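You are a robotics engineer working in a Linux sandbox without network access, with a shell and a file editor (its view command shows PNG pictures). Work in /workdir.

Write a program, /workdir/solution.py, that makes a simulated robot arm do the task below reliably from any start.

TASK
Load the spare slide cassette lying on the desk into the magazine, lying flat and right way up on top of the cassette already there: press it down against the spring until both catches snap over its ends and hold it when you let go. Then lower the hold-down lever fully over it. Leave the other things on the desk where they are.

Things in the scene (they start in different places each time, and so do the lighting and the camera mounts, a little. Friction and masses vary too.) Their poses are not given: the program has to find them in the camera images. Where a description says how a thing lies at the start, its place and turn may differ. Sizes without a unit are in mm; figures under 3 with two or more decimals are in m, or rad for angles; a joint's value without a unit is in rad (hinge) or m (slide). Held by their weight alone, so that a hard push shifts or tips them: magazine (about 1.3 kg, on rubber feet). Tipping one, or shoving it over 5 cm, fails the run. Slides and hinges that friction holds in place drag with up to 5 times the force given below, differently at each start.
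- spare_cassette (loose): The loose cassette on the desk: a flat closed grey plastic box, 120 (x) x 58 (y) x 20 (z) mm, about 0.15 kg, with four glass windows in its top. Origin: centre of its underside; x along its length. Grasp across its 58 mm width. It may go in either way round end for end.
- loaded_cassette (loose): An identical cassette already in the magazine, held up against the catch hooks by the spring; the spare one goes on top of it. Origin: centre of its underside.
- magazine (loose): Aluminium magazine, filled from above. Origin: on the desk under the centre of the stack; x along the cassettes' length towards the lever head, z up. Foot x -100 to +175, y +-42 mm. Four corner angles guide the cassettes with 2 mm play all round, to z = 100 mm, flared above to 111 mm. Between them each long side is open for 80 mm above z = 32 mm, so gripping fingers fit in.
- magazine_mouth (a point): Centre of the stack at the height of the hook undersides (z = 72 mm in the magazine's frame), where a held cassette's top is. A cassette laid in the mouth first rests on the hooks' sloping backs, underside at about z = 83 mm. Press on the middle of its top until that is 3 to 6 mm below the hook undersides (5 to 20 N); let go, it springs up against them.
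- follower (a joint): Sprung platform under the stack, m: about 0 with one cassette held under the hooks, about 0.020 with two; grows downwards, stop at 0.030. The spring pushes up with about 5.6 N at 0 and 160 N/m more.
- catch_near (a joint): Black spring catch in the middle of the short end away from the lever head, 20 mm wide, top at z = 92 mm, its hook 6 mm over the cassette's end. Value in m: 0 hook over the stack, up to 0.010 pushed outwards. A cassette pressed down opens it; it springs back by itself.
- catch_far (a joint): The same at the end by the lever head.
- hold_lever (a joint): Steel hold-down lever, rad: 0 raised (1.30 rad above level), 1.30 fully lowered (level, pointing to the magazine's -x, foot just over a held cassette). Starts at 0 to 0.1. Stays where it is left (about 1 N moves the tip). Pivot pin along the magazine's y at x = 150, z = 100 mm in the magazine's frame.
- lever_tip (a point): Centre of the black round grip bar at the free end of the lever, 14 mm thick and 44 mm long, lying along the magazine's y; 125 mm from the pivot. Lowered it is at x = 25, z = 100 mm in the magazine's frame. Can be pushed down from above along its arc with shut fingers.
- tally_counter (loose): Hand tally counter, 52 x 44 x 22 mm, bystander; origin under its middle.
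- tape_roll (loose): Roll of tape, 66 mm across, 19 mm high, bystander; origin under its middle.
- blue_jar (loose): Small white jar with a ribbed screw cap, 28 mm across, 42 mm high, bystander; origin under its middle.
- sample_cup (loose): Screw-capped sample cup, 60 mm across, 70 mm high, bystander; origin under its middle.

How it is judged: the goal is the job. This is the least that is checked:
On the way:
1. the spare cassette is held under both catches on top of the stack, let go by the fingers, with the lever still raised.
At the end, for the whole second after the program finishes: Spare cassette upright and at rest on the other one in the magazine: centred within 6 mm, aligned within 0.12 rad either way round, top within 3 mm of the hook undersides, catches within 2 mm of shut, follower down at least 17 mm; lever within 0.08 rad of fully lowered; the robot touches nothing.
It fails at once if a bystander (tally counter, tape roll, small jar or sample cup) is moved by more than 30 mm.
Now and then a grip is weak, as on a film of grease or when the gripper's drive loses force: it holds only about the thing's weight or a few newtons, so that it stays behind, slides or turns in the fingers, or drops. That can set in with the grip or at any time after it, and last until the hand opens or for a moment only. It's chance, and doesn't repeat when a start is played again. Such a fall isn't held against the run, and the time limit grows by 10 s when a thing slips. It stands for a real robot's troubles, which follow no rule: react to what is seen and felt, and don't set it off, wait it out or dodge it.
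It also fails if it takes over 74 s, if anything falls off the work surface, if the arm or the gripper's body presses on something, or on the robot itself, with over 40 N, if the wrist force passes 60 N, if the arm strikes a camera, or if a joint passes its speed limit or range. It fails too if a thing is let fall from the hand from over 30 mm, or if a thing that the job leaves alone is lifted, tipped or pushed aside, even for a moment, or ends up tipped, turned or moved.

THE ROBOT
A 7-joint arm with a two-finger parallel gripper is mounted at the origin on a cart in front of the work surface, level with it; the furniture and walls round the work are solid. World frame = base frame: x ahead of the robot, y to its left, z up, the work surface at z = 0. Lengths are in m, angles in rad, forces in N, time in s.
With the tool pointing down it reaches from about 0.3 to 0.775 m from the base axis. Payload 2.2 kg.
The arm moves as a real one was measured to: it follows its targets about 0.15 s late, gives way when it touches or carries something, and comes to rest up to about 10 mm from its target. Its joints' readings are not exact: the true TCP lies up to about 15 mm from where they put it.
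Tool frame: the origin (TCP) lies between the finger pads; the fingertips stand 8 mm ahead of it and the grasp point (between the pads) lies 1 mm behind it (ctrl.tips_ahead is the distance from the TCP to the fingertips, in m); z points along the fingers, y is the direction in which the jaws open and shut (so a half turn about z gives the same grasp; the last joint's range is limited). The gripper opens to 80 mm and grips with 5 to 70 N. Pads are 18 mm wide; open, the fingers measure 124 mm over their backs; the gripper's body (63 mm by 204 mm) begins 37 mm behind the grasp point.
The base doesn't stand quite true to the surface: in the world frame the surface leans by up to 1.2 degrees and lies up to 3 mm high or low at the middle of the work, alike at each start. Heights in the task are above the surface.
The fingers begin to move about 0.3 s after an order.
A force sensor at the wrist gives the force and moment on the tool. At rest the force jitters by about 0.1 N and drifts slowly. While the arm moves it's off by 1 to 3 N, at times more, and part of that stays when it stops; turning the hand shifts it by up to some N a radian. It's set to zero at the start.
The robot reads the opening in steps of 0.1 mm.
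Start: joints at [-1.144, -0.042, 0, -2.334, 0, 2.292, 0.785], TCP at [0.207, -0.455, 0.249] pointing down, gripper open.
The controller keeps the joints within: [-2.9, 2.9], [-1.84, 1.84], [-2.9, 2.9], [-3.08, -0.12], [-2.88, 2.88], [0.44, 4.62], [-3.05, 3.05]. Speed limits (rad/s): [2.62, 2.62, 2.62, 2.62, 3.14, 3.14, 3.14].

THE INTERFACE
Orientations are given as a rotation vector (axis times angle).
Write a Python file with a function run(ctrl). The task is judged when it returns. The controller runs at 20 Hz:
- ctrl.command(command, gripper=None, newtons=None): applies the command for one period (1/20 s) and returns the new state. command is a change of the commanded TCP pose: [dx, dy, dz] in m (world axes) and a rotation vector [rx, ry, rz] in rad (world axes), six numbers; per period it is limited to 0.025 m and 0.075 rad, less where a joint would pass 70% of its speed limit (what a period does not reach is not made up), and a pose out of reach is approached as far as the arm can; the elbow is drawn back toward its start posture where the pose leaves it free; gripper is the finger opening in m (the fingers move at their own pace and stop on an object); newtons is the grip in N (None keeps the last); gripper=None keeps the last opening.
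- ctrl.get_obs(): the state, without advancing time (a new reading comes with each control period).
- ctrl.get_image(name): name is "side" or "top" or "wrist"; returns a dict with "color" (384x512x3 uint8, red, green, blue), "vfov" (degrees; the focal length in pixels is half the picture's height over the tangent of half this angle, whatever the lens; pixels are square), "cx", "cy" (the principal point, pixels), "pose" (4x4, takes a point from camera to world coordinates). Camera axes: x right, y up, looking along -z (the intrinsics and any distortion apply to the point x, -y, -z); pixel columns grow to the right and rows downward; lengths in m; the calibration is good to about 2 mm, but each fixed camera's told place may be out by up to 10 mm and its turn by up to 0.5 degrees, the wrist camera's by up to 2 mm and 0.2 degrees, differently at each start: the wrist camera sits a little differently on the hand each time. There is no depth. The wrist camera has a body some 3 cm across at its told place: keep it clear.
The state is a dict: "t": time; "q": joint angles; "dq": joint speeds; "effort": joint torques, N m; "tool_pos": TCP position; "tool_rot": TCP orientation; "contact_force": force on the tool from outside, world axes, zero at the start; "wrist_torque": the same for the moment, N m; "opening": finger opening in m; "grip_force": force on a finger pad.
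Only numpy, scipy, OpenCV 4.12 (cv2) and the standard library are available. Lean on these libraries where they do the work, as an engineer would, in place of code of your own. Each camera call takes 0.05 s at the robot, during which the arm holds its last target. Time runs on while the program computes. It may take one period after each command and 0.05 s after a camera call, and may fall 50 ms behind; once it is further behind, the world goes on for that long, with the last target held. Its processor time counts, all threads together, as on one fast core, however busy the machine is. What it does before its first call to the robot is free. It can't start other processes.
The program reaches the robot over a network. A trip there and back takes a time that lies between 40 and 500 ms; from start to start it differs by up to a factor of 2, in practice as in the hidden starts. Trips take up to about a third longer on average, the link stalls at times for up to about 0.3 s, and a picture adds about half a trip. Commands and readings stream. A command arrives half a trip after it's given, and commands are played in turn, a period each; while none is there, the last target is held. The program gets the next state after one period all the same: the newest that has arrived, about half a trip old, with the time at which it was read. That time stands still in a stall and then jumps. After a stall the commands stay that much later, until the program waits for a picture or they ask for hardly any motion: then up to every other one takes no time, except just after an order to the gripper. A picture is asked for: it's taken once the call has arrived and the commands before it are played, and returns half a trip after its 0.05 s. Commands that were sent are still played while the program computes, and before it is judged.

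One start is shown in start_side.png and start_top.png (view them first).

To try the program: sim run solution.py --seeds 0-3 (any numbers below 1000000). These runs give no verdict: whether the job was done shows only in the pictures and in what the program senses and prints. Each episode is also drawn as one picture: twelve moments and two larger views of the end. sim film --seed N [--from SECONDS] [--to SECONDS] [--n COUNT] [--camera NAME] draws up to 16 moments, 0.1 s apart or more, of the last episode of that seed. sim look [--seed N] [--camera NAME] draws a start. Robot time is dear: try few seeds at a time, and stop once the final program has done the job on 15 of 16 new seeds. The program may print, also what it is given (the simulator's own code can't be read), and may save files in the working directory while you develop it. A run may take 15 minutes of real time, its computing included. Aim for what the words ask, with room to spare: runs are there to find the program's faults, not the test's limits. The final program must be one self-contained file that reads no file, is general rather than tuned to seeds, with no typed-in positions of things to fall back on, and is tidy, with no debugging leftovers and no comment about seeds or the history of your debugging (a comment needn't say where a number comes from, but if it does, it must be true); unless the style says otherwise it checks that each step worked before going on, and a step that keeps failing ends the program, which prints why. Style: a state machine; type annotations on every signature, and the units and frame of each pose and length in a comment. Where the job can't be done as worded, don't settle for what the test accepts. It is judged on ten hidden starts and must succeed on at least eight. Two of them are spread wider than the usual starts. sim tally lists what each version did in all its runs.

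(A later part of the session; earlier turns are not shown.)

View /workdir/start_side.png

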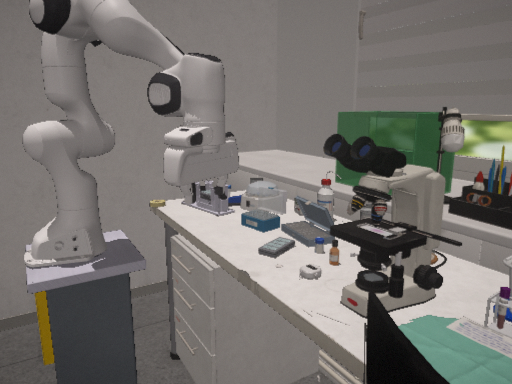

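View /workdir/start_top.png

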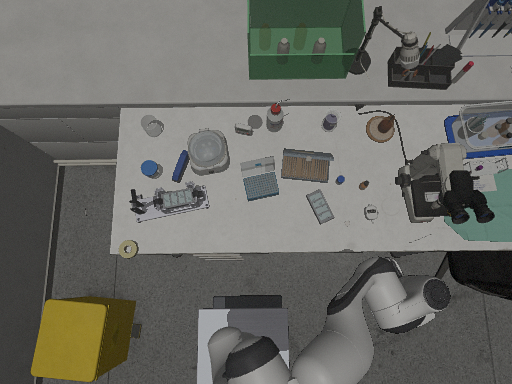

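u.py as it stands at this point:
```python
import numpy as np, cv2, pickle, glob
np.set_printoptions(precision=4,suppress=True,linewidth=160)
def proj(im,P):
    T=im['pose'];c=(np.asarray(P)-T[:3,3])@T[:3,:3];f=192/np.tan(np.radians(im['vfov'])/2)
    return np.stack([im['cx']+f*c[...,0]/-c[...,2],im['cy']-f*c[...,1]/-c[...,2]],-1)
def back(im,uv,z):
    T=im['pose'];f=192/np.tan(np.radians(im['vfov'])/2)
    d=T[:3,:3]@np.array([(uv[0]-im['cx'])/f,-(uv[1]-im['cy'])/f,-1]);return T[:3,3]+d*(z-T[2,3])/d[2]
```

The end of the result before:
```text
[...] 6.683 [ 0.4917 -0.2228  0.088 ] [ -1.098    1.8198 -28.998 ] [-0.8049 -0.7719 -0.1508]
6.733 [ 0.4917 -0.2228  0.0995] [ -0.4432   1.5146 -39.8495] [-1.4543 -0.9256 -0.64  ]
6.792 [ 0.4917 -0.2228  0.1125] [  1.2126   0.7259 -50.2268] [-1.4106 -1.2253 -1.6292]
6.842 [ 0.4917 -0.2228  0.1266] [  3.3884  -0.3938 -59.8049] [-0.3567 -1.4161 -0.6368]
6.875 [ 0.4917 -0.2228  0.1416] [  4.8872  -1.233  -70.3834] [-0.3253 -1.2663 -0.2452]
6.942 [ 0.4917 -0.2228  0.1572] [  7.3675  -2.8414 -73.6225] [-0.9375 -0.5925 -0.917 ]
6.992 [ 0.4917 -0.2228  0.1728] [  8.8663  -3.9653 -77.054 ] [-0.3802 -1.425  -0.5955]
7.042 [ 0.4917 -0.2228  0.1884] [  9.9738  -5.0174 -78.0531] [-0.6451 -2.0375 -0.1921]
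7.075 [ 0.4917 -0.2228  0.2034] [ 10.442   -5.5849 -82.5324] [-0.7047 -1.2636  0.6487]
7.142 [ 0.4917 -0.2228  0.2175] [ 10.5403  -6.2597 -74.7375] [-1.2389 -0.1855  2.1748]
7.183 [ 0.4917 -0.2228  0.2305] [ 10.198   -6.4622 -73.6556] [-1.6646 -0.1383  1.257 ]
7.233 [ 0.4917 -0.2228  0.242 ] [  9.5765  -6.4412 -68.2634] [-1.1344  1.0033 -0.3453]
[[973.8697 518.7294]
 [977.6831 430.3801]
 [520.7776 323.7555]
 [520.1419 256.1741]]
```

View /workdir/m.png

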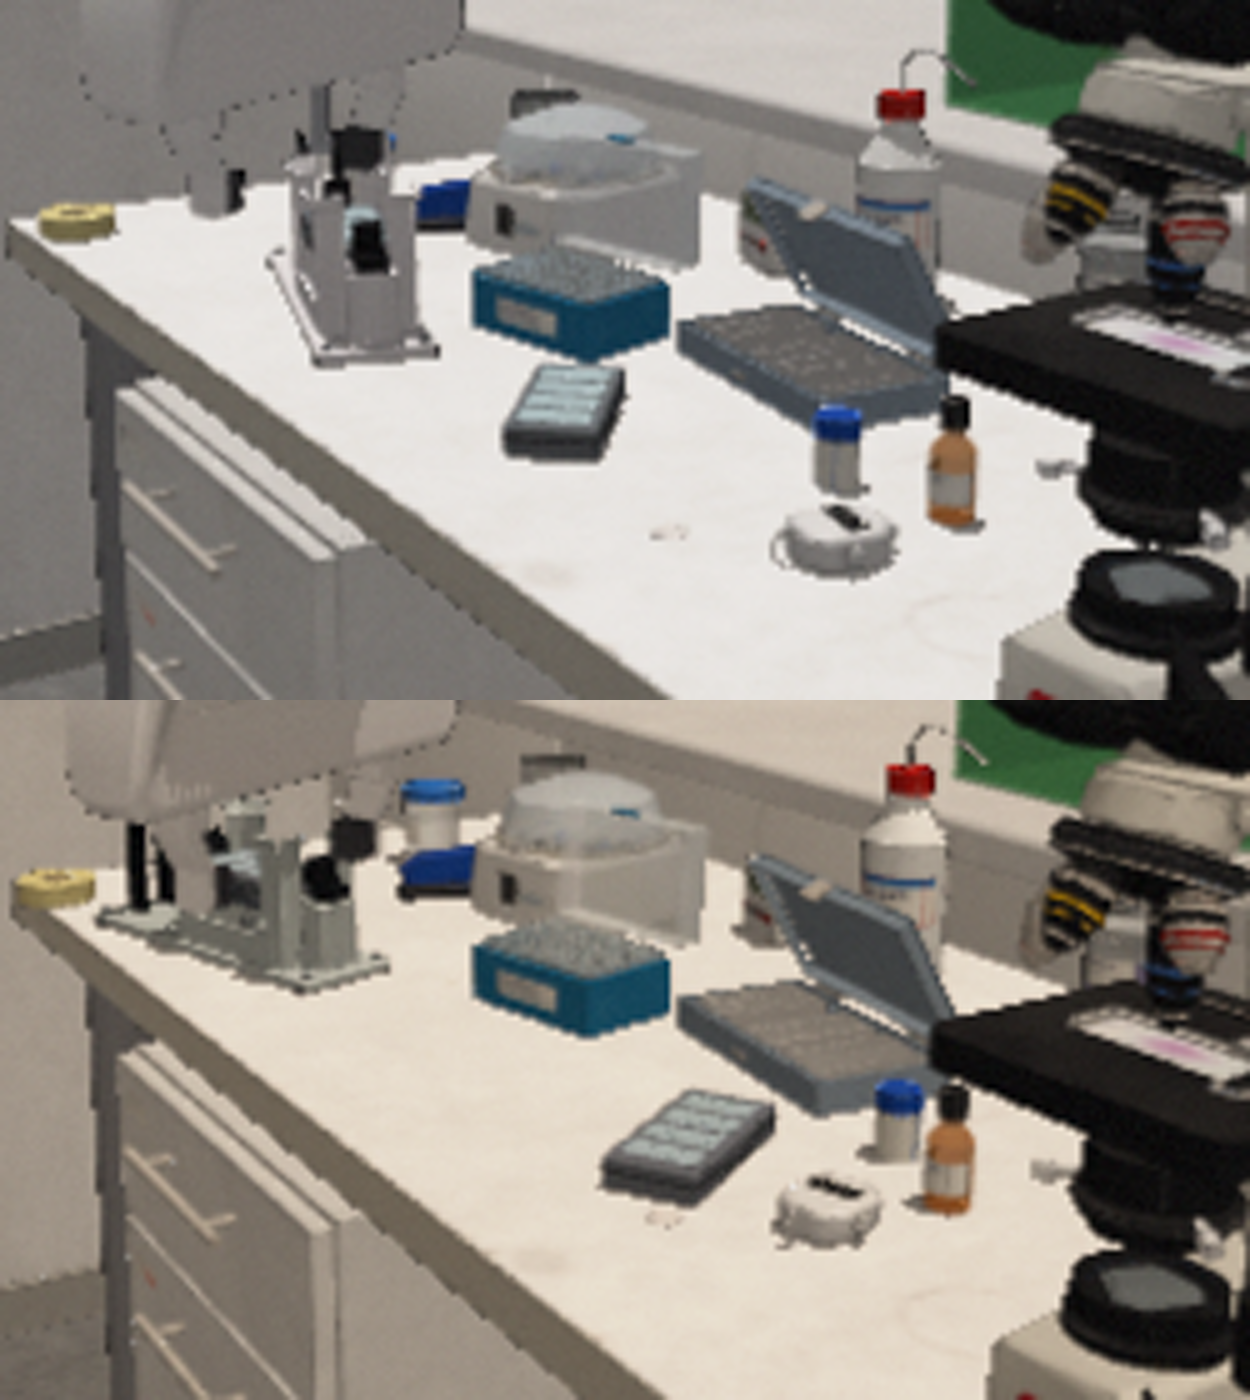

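```bash
cd /workdir; cat > part1.py <<'E'
"""Load the spare slide cassette into the magazine and lower the hold-down lever.

Units: m, rad, N, s, unless a comment says px. A pose is a 4x4 matrix that takes points from
the thing's frame to the world (robot base) frame, unless a comment names another frame.
  cassette frame: origin in the middle of its TOP face, x along its length, z up.
  magazine frame: origin on the desk under the stack, x towards the lever head, z up.
  tool frame:     origin at the TCP, z along the fingers, y along the jaws, x to the camera's side.

The top camera gives rough places. All fine work is measured with the wrist camera close to
where it is used, so that the errors of the joint readings largely cancel.
"""
from __future__ import annotations

import itertools
from collections import Counter, deque
from enum import Enum, auto
from typing import Any, Callable, NamedTuple, Sequence

import cv2
import numpy as np
from scipy import ndimage
from scipy.optimize import least_squares
from scipy.spatial.transform import Rotation

Array = np.ndarray

# Cassette (m, cassette frame). The windows were measured in wrist pictures.
LENGTH, WIDTH, THICKNESS = 0.120, 0.058, 0.020
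WINDOW_X, WINDOW_Y, WINDOW_PITCH = 0.020, 0.044, 0.026

# Magazine (m, magazine frame).
HOOK_Z = 0.072                  # top of a latched cassette
LAID_Z = 0.103                  # top of a cassette that rests on the hooks' backs
FLARE_Z = 0.111                 # top of the corner guides
PIVOT_X, PIVOT_Z = 0.150, 0.100
LEVER_LENGTH = 0.125            # pivot to the centre of the grip bar
LEVER_RAISED = 1.30             # rad above level

# Hand (m, tool frame).
TIPS_AHEAD = 0.008
PAD_HALF = 0.009                # half the pads' width, along x
FULL_OPENING = 0.080
REACH = (0.28, 0.80)            # m from the base axis, world frame


# ---------------------------------------------------------------------------- geometry

def pose(xyz: Sequence[float] = (0.0, 0.0, 0.0), yaw: float = 0.0, pitch: float = 0.0) -> Array:
    """Pose at xyz (m), turned by yaw about z and then by pitch about its own y (rad)."""
    matrix = np.eye(4)
    matrix[:3, :3] = Rotation.from_euler("ZY", [yaw, pitch]).as_matrix()
    matrix[:3, 3] = xyz
    return matrix


def hand(xyz: Sequence[float], yaw: float = 0.0, lean: float = 0.0) -> Array:
    """Tool pose pointing down at xyz (m); lean (rad) tips the wrist away from the camera's side."""
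    return pose(xyz, yaw, -lean) @ np.diag([1.0, -1.0, -1.0, 1.0])


def apply(frame: Array, points: Array) -> Array:
    """Points (..., 3; m) given in a frame, expressed in that frame's parent."""
    return points @ frame[:3, :3].T + frame[:3, 3]


def difference(goal: Array, start: Array) -> Array:
    """Shift (m) and rotation vector (rad), in world axes, that take start to goal."""
    turn = Rotation.from_matrix(goal[:3, :3] @ start[:3, :3].T)
    return np.r_[goal[:3, 3] - start[:3, 3], turn.as_rotvec()]


def displaced(start: Array, change: Array) -> Array:
    """The pose after a shift (m) and a turn about its own origin (rad), in world axes."""
    result = start.copy()
    result[:3, :3] = Rotation.from_rotvec(change[3:]).as_matrix() @ start[:3, :3]
    result[:3, 3] += change[:3]
    return result


def raised(start: Array, height: float) -> Array:
    """The pose moved up the world's z by height (m)."""
    return pose((0.0, 0.0, height)) @ start


def yaw_of(frame: Array) -> float:
    """Heading (rad) of a frame's x axis in its parent."""
    return float(np.arctan2(frame[1, 0], frame[0, 0]))


def tilt_of(frame: Array) -> float:
    """Angle (rad) between a frame's z axis and its parent's."""
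    return float(np.arccos(np.clip(frame[2, 2], -1.0, 1.0)))


def facing(cassette: Array, reference: Array) -> Array:
    """The cassette's pose, end for end if that brings its x nearer to the reference's x."""
    return cassette if cassette[:3, 0] @ reference[:3, 0] >= 0 else cassette @ pose(yaw=np.pi)


def grid(xs: Sequence[float], ys: Sequence[float], z: float) -> Array:
    """Points (len(ys), len(xs), 3; m) on a level plane."""
    x, y = np.meshgrid(xs, ys)
    return np.stack([x, y, np.full_like(x, z)], axis=-1)


def rectangle(centre_x: float, size_x: float, size_y: float) -> Array:
    """Rows of (point in m, outward normal) round a rectangle on the cassette's top."""
    rows = []
    for sign in (-1.0, 1.0):
        for y in np.linspace(-0.42, 0.42, round(size_y / 0.003)) * size_y:
            rows.append((centre_x + sign * size_x / 2, y, 0.0, sign, 0.0, 0.0))
        for x in np.linspace(-0.42, 0.42, round(size_x / 0.003)) * size_x:
            rows.append((centre_x + x, sign * size_y / 2, 0.0, 0.0, sign, 0.0))
    return np.array(rows)


WINDOW_EDGES = np.vstack([rectangle((i - 1.5) * WINDOW_PITCH, WINDOW_X, WINDOW_Y) for i in range(4)])
OUTER_EDGES = rectangle(0.0, LENGTH, WIDTH)


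# ---------------------------------------------------------------------------- vision

class View:
    """One picture with its pinhole model."""

    def __init__(self, shot: dict[str, Any]) -> None:
        self.rgb = shot["color"].astype(np.float32)
        self.pose = np.asarray(shot["pose"], float)             # camera to world
        self.focal = len(self.rgb) / 2 / np.tan(np.radians(shot["vfov"]) / 2)   # px
        self.centre = np.array([shot["cx"], shot["cy"]])        # px
        self.log = np.log(self.rgb + 10.0)                      # contrast, alike in light and shade

    def project(self, points: Array) -> Array:
        """Pixels (column, row) of world points (m)."""
        local = (points - self.pose[:3, 3]) @ self.pose[:3, :3]
        depth = np.maximum(-local[..., 2:], 1e-3)
        return self.centre + self.focal * local[..., :2] * (1.0, -1.0) / depth

    def contains(self, pixels: Array, margin: float = 0.0) -> Array:
        """Which pixels lie at least margin (px) inside the picture."""
        last = np.array(self.rgb.shape[1::-1]) - 1
        return np.all((pixels >= margin) & (pixels <= last - margin), axis=-1)

    def on_plane(self, pixels: Array, z: float) -> Array:
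        """World points (m) where the pixels' rays meet the level plane at height z (m)."""
        slopes = (pixels - self.centre) / self.focal * (1.0, -1.0)
        rays = np.c_[slopes, -np.ones(len(slopes))] @ self.pose[:3, :3].T
        return self.pose[:3, 3] + rays * (z - self.pose[2, 3]) / rays[:, 2:]


def sample(image: Array, pixels: Array) -> Array:
    """Image values at a two-dimensional array of pixels (px)."""
    return cv2.remap(image, pixels.astype(np.float32), None, cv2.INTER_LINEAR,
                     borderMode=cv2.BORDER_REPLICATE)


def search_cassette(view: View, plane: Array, half_size: tuple[float, float], cell: float,
                    yaws: Array, count: int) -> list[tuple[float, Array]]:
    """Best (score, pose) matches of the cassette's edges on the xy plane of a frame.

    half_size and cell (m) and yaws (rad) are in that frame.
    """
    reach = int(np.ceil(0.07 / cell))                           # template radius, cells
    xs, ys = (np.arange(-n, n + 1) * cell for n in (int(h / cell) + reach for h in half_size))
    pixels = view.project(apply(plane, grid(xs, ys, 0.0)))
    flat = sample(view.log, pixels)
    gx, gy = (cv2.Sobel(flat, -1, *order, scale=1 / 8) for order in ((1, 0), (0, 1)))
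    # Edge direction as a doubled angle, so that it doesn't matter which side is the brighter.
    weight = view.contains(pixels, 1) / ((gx * gx + gy * gy).mean(axis=2) + 0.015 ** 2)
    fields = [(part.mean(axis=2) * weight).astype(np.float32) for part in (gx * gx - gy * gy, 2 * gx * gy)]
    edges = np.vstack([WINDOW_EDGES, OUTER_EDGES, OUTER_EDGES])
    scores = []
    for yaw in yaws:
        columns, rows = np.rint(apply(pose(yaw=yaw), edges[:, :3])[:, :2] / cell).astype(int).T + reach
        doubled = 2 * (np.arctan2(edges[:, 4], edges[:, 3]) + yaw)
        total = 0.0
        for field, values in zip(fields, (np.cos(doubled), np.sin(doubled))):
            template = np.zeros((2 * reach + 1,) * 2, np.float32)
            np.add.at(template, (rows, columns), values / len(edges))
            total = total + cv2.matchTemplate(field, template, cv2.TM_CCORR)
        scores.append(total)
    best, which = np.max(scores, axis=0), np.argmax(scores, axis=0)
    peaks = np.argwhere(best == ndimage.maximum_filter(best, 2 * int(0.015 / cell) + 1))
    peaks = peaks[np.argsort(-best[tuple(peaks.T)])[:count]]
    return [(float(best[r, c]), plane @ pose((xs[c + reach], ys[r + reach], 0.0), yaws[which[r, c]]))
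            for r, c in peaks]


def find_edges(view: View, cassette: Array, edges: Array, radius: float) -> tuple[Array, Array, Array, Array]:
    """Look for an image edge within radius (px) across each model edge point.

    Returns the pixels found, the edges' normals in the picture, how far (px) each lies from
    the model, and which are clear edges.
    """
    pixels = view.project(apply(cassette, edges[:, :3]))
    along = view.project(apply(cassette, edges[:, :3] + 0.001 * np.cross((0, 0, 1), edges[:, 3:]))) - pixels
    along /= np.linalg.norm(along, axis=1, keepdims=True)
    normals = along[:, ::-1] * (1.0, -1.0)
    steps = np.arange(-radius - 1.0, radius + 1.01, 0.25)
    lines = pixels[:, None] + steps[:, None] * normals[:, None]
    profiles = sum(sample(view.log, lines + side * along[:, None]) for side in (-1, 0, 1)) / 3
    slope = np.linalg.norm(ndimage.gaussian_filter1d(profiles, 3.0, axis=1, order=1), axis=2) * 4
    peaks = slope * (slope == ndimage.maximum_filter1d(slope, 5, axis=1)) * (np.abs(steps) <= radius)
    index = np.argmax(np.sqrt(peaks) * np.exp(-0.5 * (steps / radius) ** 2), axis=1)
    each = np.arange(len(edges))
    clear = (peaks[each, index] > 0.02) & view.contains(pixels, radius + 2)
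    return lines[each, index], normals, steps[index], clear


class Fit(NamedTuple):
    pose: Array         # cassette
    support: float      # share of all window edge points that lie on an image edge
    seen: float         # the same share among the points that are in the picture


def fit_cassette(view: View, guess: Array) -> Fit:
    """Refine a cassette's pose in all six degrees of freedom on the edges of its windows."""
    current = guess
    for radius in (7.0, 5.0, 3.0, 2.0):                         # px
        found, normals, _, clear = find_edges(view, current, WINDOW_EDGES, radius)
        if clear.sum() < 25:
            return Fit(current, 0.0, 0.0)

        def residuals(change: Array) -> Array:
            pixels = view.project(apply(displaced(current, change), WINDOW_EDGES[clear, :3]))
            misfit = np.sum((pixels - found[clear]) * normals[clear], axis=1)
            return np.r_[misfit, change[:3] / 0.01, change[3:] / 0.05]

        step = least_squares(residuals, np.zeros(6), loss="cauchy", f_scale=radius / 4,
                             x_scale=[0.001] * 3 + [0.02] * 3, max_nfev=10)
        current = displaced(current, step.x)
    found, _, offsets, clear = find_edges(view, current, WINDOW_EDGES, 2.0)
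    hits = np.sum(clear & (np.abs(offsets) <= 0.75))
    return Fit(current, hits / len(found), hits / max(view.contains(found, 4).sum(), 1))


def locate_cassette(view: View, guesses: Sequence[Array], shift: float, turn: float,
                    least_support: float = 0.55) -> Array | None:
    """Pose of a cassette within shift (m) and turn (rad) of one of the guesses, if one is seen."""
    yaws = np.linspace(-turn, turn, 2 * int(turn / 0.06) + 3)
    best = Fit(guesses[0], 0.0, 0.0)
    for guess in guesses:
        for _, match in search_cassette(view, guess, (shift, shift), 0.0015, yaws, 2):
            best = max(best, fit_cassette(view, match), key=lambda fit: fit.support)
        if best.seen > 0.85 and best.support >= least_support:
            break
    return best.pose if best.support >= least_support else None


def blackness(view: View, size: int) -> Array:
    """How much darker (0 to 1) each pixel is than its surroundings, size px across."""
    value = view.rgb.max(axis=2)
    around = cv2.morphologyEx(value, cv2.MORPH_CLOSE, np.ones((size, size), np.uint8))
    return 1.0 - value / np.maximum(around, np.median(value))


def bar_centre(angle: float) -> Array:
    """Centre of the grip bar (m, magazine frame) with the lever at angle (rad) above level."""
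    return np.array([PIVOT_X - LEVER_LENGTH * np.cos(angle), 0.0, PIVOT_Z + LEVER_LENGTH * np.sin(angle)])


def within_reach(points: Array) -> Array:
    """Which world points (m) lie ahead of the robot and in its reach."""
    radius = np.linalg.norm(points[..., :2], axis=-1)
    return (radius > REACH[0]) & (radius < REACH[1]) & (points[..., 0] > 0.2)


def search_magazine(view: View) -> tuple[float, Array]:
    """Score and rough pose of the magazine in the top view, from the layout of its black parts."""
    dark = cv2.GaussianBlur(blackness(view, 15), (0, 0), 1.0)
    catch_x, catch_z = 0.069, 0.085                             # m, magazine frame
    blobs = np.argwhere((dark == ndimage.maximum_filter(dark, 5)) & (dark > 0.3))
    near_catches = view.on_plane(blobs[:, ::-1], catch_z)
    near_catches = near_catches[within_reach(near_catches)]
    black = [grid([x - 0.005, x + 0.005], [-0.005, 0.005], catch_z) for x in (-catch_x, catch_x)]
    black.append(bar_centre(LEVER_RAISED - 0.05) + grid([0.0], [-0.012, 0.0, 0.012], 0.0))
    light = [grid([-0.039, -0.013, 0.013, 0.039], [-0.012, 0.012], HOOK_Z),
             grid([-0.11, 0.0, 0.11], [-0.075, 0.075], 0.0)]
    best = (-np.inf, np.eye(4))
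    for yaw in np.arange(-np.pi, np.pi, 0.04) if len(near_catches) else ():
        turn = pose(yaw=yaw)
        origins = near_catches - apply(turn, np.array([-catch_x, 0.0, catch_z]))
        levels = [sample(dark, view.project(origins[:, None] + apply(turn, part.reshape(-1, 3)))).mean(axis=1)
                  for part in black + light]
        scores = (np.min(levels[:3], axis=0) + np.mean(levels[:3], axis=0)) / 2 - np.mean(levels[3:], axis=0)
        if scores.max() > best[0]:
            best = (float(scores.max()), pose(origins[scores.argmax()], yaw))
    return best


def search_spare(view: View, magazine: Array) -> list[tuple[float, Array]]:
    """(Score, rough pose) of what looks like a cassette on the desk in the top view, best first."""
    plane = pose((sum(REACH) / 2, 0.0, THICKNESS))
    matches = search_cassette(view, plane, (0.28, 0.65), 0.0025, np.arange(-np.pi / 2, np.pi / 2, 0.08), 30)
    stack = apply(magazine, np.array([0.0, 0.0, HOOK_Z]))
    return [(score, match) for score, match in matches
            if within_reach(match[:3, 3]) and np.linalg.norm(match[:2, 3] - stack[:2]) > 0.06]
E
cat > t1.py <<'E'
from u import *
import part1 as S, time
base=pickle.load(open(sorted(glob.glob('d/start*'))[1],'rb'))['top']
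out=[]
for s in range(48):
    sh=dict(base);sh['color']=cv2.imread(f'looks/top_{s}.png')[...,::-1].copy()
    v=S.View(sh);t=time.process_time();sc,M=S.search_magazine(v);t1=time.process_time();c=S.search_spare(v,M)
    print(s,'%.2f'%sc,M[:2,3],'%.2f'%S.yaw_of(M),np.array([x[0] for x in c[:3]]),'%.2f %.2f'%(t1-t,time.process_time()-t1))
    im=cv2.resize(sh['color'][...,::-1],None,fx=1.6,fy=1.6)
    for T,col in((M@S.pose((0,0,.072)),(0,0,255)),(c[0][1],(0,255,0))):
        for p in v.project(S.apply(T,np.vstack([S.OUTER_EDGES[:,:3],[[.12,0,0]]]))): cv2.circle(im,tuple(np.rint(p*1.6+.3).astype(int)),0,col,1)
    out.append(im[208:432,160:656])
for k in (0,1):cv2.imwrite(f'm{k}.png',np.vstack([np.hstack(out[24*k+i:24*k+i+4]) for i in range(0,24,4)]))
ims,log=pickle.load(open('d/ex0.pkl','rb'))
for k,im in enumerate(ims[:10]):
    v=S.View(im);g=S.pose((.4917,-.2228,.02),.8) if k<3 else S.pose((.477,.042,.072),1.28)
    t=time.process_time();P=S.locate_cassette(v,[g],.03,.2);t=time.process_time()-t
    f=S.fit_cassette(v,P);print(k,P[:3,3],S.yaw_of(P),P[:2,2],f[1:],t)
E
OMP_NUM_THREADS=1 python3 t1.py
```

View /workdir/m0.png

View /workdir/m1.png

```text
0 0.60 [0.4438 0.0393] 1.30 [0.8893 0.5664 0.5635] 0.08 0.21
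1 0.80 [0.4421 0.1742] 1.82 [0.812  0.5263 0.4301] 0.08 0.18
2 0.59 [0.41   0.1885] 1.38 [0.7057 0.4934 0.4633] 0.08 0.18
3 0.60 [0.4628 0.1379] 1.66 [0.4624 0.4004 0.3868] 0.08 0.18
4 0.69 [0.3937 0.0447] 1.38 [0.7383 0.4761 0.4188] 0.12 0.17
5 0.58 [ 0.3743 -0.7127] -0.22 [0.771  0.6584 0.5185] 0.08 0.18
6 0.57 [ 0.428  -0.0036] 1.42 [0.7946 0.4751 0.4655] 0.11 0.17
7 0.65 [0.4728 0.2096] 1.38 [0.763  0.5158 0.5024] 0.08 0.18
8 0.72 [0.3925 0.1643] 1.78 [0.7033 0.4663 0.4389] 0.10 0.18
9 0.58 [ 0.3126 -0.7144] -0.30 [0.7355 0.6245 0.5163] 0.09 0.18
10 0.59 [ 0.4368 -0.7076] -0.14 [0.8007 0.6127 0.5307] 0.07 0.18
11 0.57 [0.403  0.0708] 1.30 [0.8712 0.4239 0.3982] 0.08 0.18
12 0.70 [0.4394 0.1365] 1.34 [0.7529 0.4617 0.4582] 0.08 0.19
13 0.51 [ 0.3839 -0.7448] -0.22 [0.7813 0.561  0.4958] 0.08 0.18
14 0.58 [0.4942 0.1749] 1.78 [0.8498 0.3913 0.376 ] 0.08 0.19
15 0.50 [0.44   0.2621] 1.26 [0.6588 0.4135 0.4007] 0.08 0.19
16 0.72 [0.5052 0.1586] 1.46 [0.7291 0.3973 0.3875] 0.08 0.19
17 0.61 [0.4525 0.1174] 1.50 [0.7746 0.542  0.5318] 0.08 0.18
18 0.75 [0.4647 0.134 ] 1.22 [0.8163 0.5651 0.5535] 0.09 0.18
19 0.58 [ 0.3609 -0.7077] -0.22 [0.8479 0.5277 0.4595] 0.08 0.18
20 0.66 [0.4449 0.1589] 1.62 [0.8763 0.5635 0.4285] 0.11 0.18
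21 0.60 [ 0.337  -0.6974] -0.26 [0.7889 0.5862 0.5288] 0.08 0.18
22 0.68 [0.454 0.121] 1.58 [0.7753 0.4765 0.4346] 0.09 0.18
23 0.56 [0.5203 0.2045] -2.58 [0.7693 0.5933 0.5316] 0.09 0.19
24 0.63 [0.522  0.1695] 1.58 [0.5778 0.41   0.3811] 0.13 0.18
25 0.44 [ 0.5827 -0.4851] -1.62 [0.7846 0.6715 0.5784] 0.08 0.18
26 0.55 [0.4944 0.1274] 1.66 [0.8137 0.4877 0.4357] 0.08 0.17
27 0.59 [ 0.3949 -0.6979] -0.22 [0.8463 0.6568 0.5018] 0.08 0.18
28 0.70 [0.4601 0.1737] 1.30 [0.8064 0.5539 0.5068] 0.09 0.18
29 0.57 [ 0.3199 -0.7159] -0.26 [0.7802 0.5606 0.4919] 0.08 0.18
30 0.58 [ 0.3594 -0.7165] -0.30 [0.8527 0.6685 0.5588] 0.07 0.18
31 0.64 [0.4222 0.0936] 1.58 [0.7078 0.4241 0.3878] 0.09 0.17
32 0.68 [0.4649 0.1832] 1.54 [0.6817 0.4114 0.4085] 0.12 0.18
33 0.64 [0.5022 0.1738] 1.30 [0.9018 0.3956 0.3865] 0.11 0.17
34 0.45 [0.4175 0.0999] 1.70 [0.7081 0.4851 0.4686] 0.07 0.17
35 0.49 [ 0.3613 -0.7331] -0.14 [0.8011 0.6559 0.5572] 0.07 0.17
36 0.63 [0.4182 0.1825] 1.46 [0.7996 0.531  0.5036] 0.09 0.18
37 0.74 [0.496  0.2213] 1.66 [0.8215 0.5366 0.4359] 0.11 0.18
38 0.58 [ 0.4023 -0.0128] 1.54 [0.8444 0.5396 0.4335] 0.08 0.18
39 0.69 [0.4478 0.1749] 1.38 [0.8065 0.4833 0.4814] 0.08 0.18
40 0.56 [0.4468 0.1065] 1.22 [0.8307 0.4429 0.3957] 0.07 0.18
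41 0.51 [0.463  0.1673] 1.82 [0.7266 0.4497 0.4316] 0.09 0.18
42 0.52 [0.4918 0.1831] 1.66 [0.8641 0.519  0.4319] 0.09 0.18
43 0.67 [0.419  0.0499] 1.82 [0.6611 0.4107 0.3937] 0.09 0.18
44 0.57 [ 0.3415 -0.7308] -0.34 [0.8525 0.6469 0.5775] 0.08 0.18
45 0.72 [0.4121 0.1024] 1.78 [0.8316 0.5704 0.5441] 0.08 0.17
46 0.76 [0.4613 0.0513] 1.66 [0.7177 0.5001 0.4515] 0.08 0.18
47 0.58 [ 0.3214 -0.7318] -0.34 [0.7409 0.4581 0.4556] 0.08 0.18
0 [ 0.4938 -0.232   0.0286] 0.8444285141313868 [-0.0058  0.0315] (np.float64(1.0), np.float64(1.0)) 0.06887364199999979
1 [ 0.4944 -0.2305  0.0286] 0.8478530374619064 [-0.0113  0.0279] (np.float64(0.9943181818181818), np.float64(0.9943181818181818)) 0.06217780699999942
2 [ 0.4947 -0.2292  0.0285] 0.8492460274987731 [-0.0134  0.0268] (np.float64(0.9943181818181818), np.float64(0.9943181818181818)) 0.06709597199999884
3 [0.4819 0.0372 0.0778] 1.2829478930464515 [-0.0125  0.036 ] (np.float64(0.9886363636363636), np.float64(0.9886363636363636)) 0.05842946500000146
4 [0.4834 0.0378 0.079 ] 1.285016235622345 [-0.0255  0.0255] (np.float64(0.9715909090909091), np.float64(0.9715909090909091)) 0.06499823999999954
5 [0.4814 0.0393 0.0775] 1.2867366237724918 [-0.013   0.0258] (np.float64(1.0), np.float64(1.0)) 0.060529166000000245
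6 [0.4814 0.0414 0.0777] 1.2887006704944977 [-0.0182  0.0219] (np.float64(0.9943181818181818), np.float64(0.9943181818181818)) 0.06386623899999933
7 [0.4813 0.0411 0.0775] 1.2896199066798073 [-0.0172  0.0222] (np.float64(1.0), np.float64(1.0)) 0.060176837000000205
8 [0.4817 0.0376 0.0776] 1.2832376567931085 [-0.0096  0.0326] (np.float64(1.0), np.float64(1.0)) 0.058940116000000486
9 [0.4828 0.0399 0.0802] 1.2848887037744354 [-0.0304  0.0103] (np.float64(1.0), np.float64(1.0)) 0.060117355999999234
```

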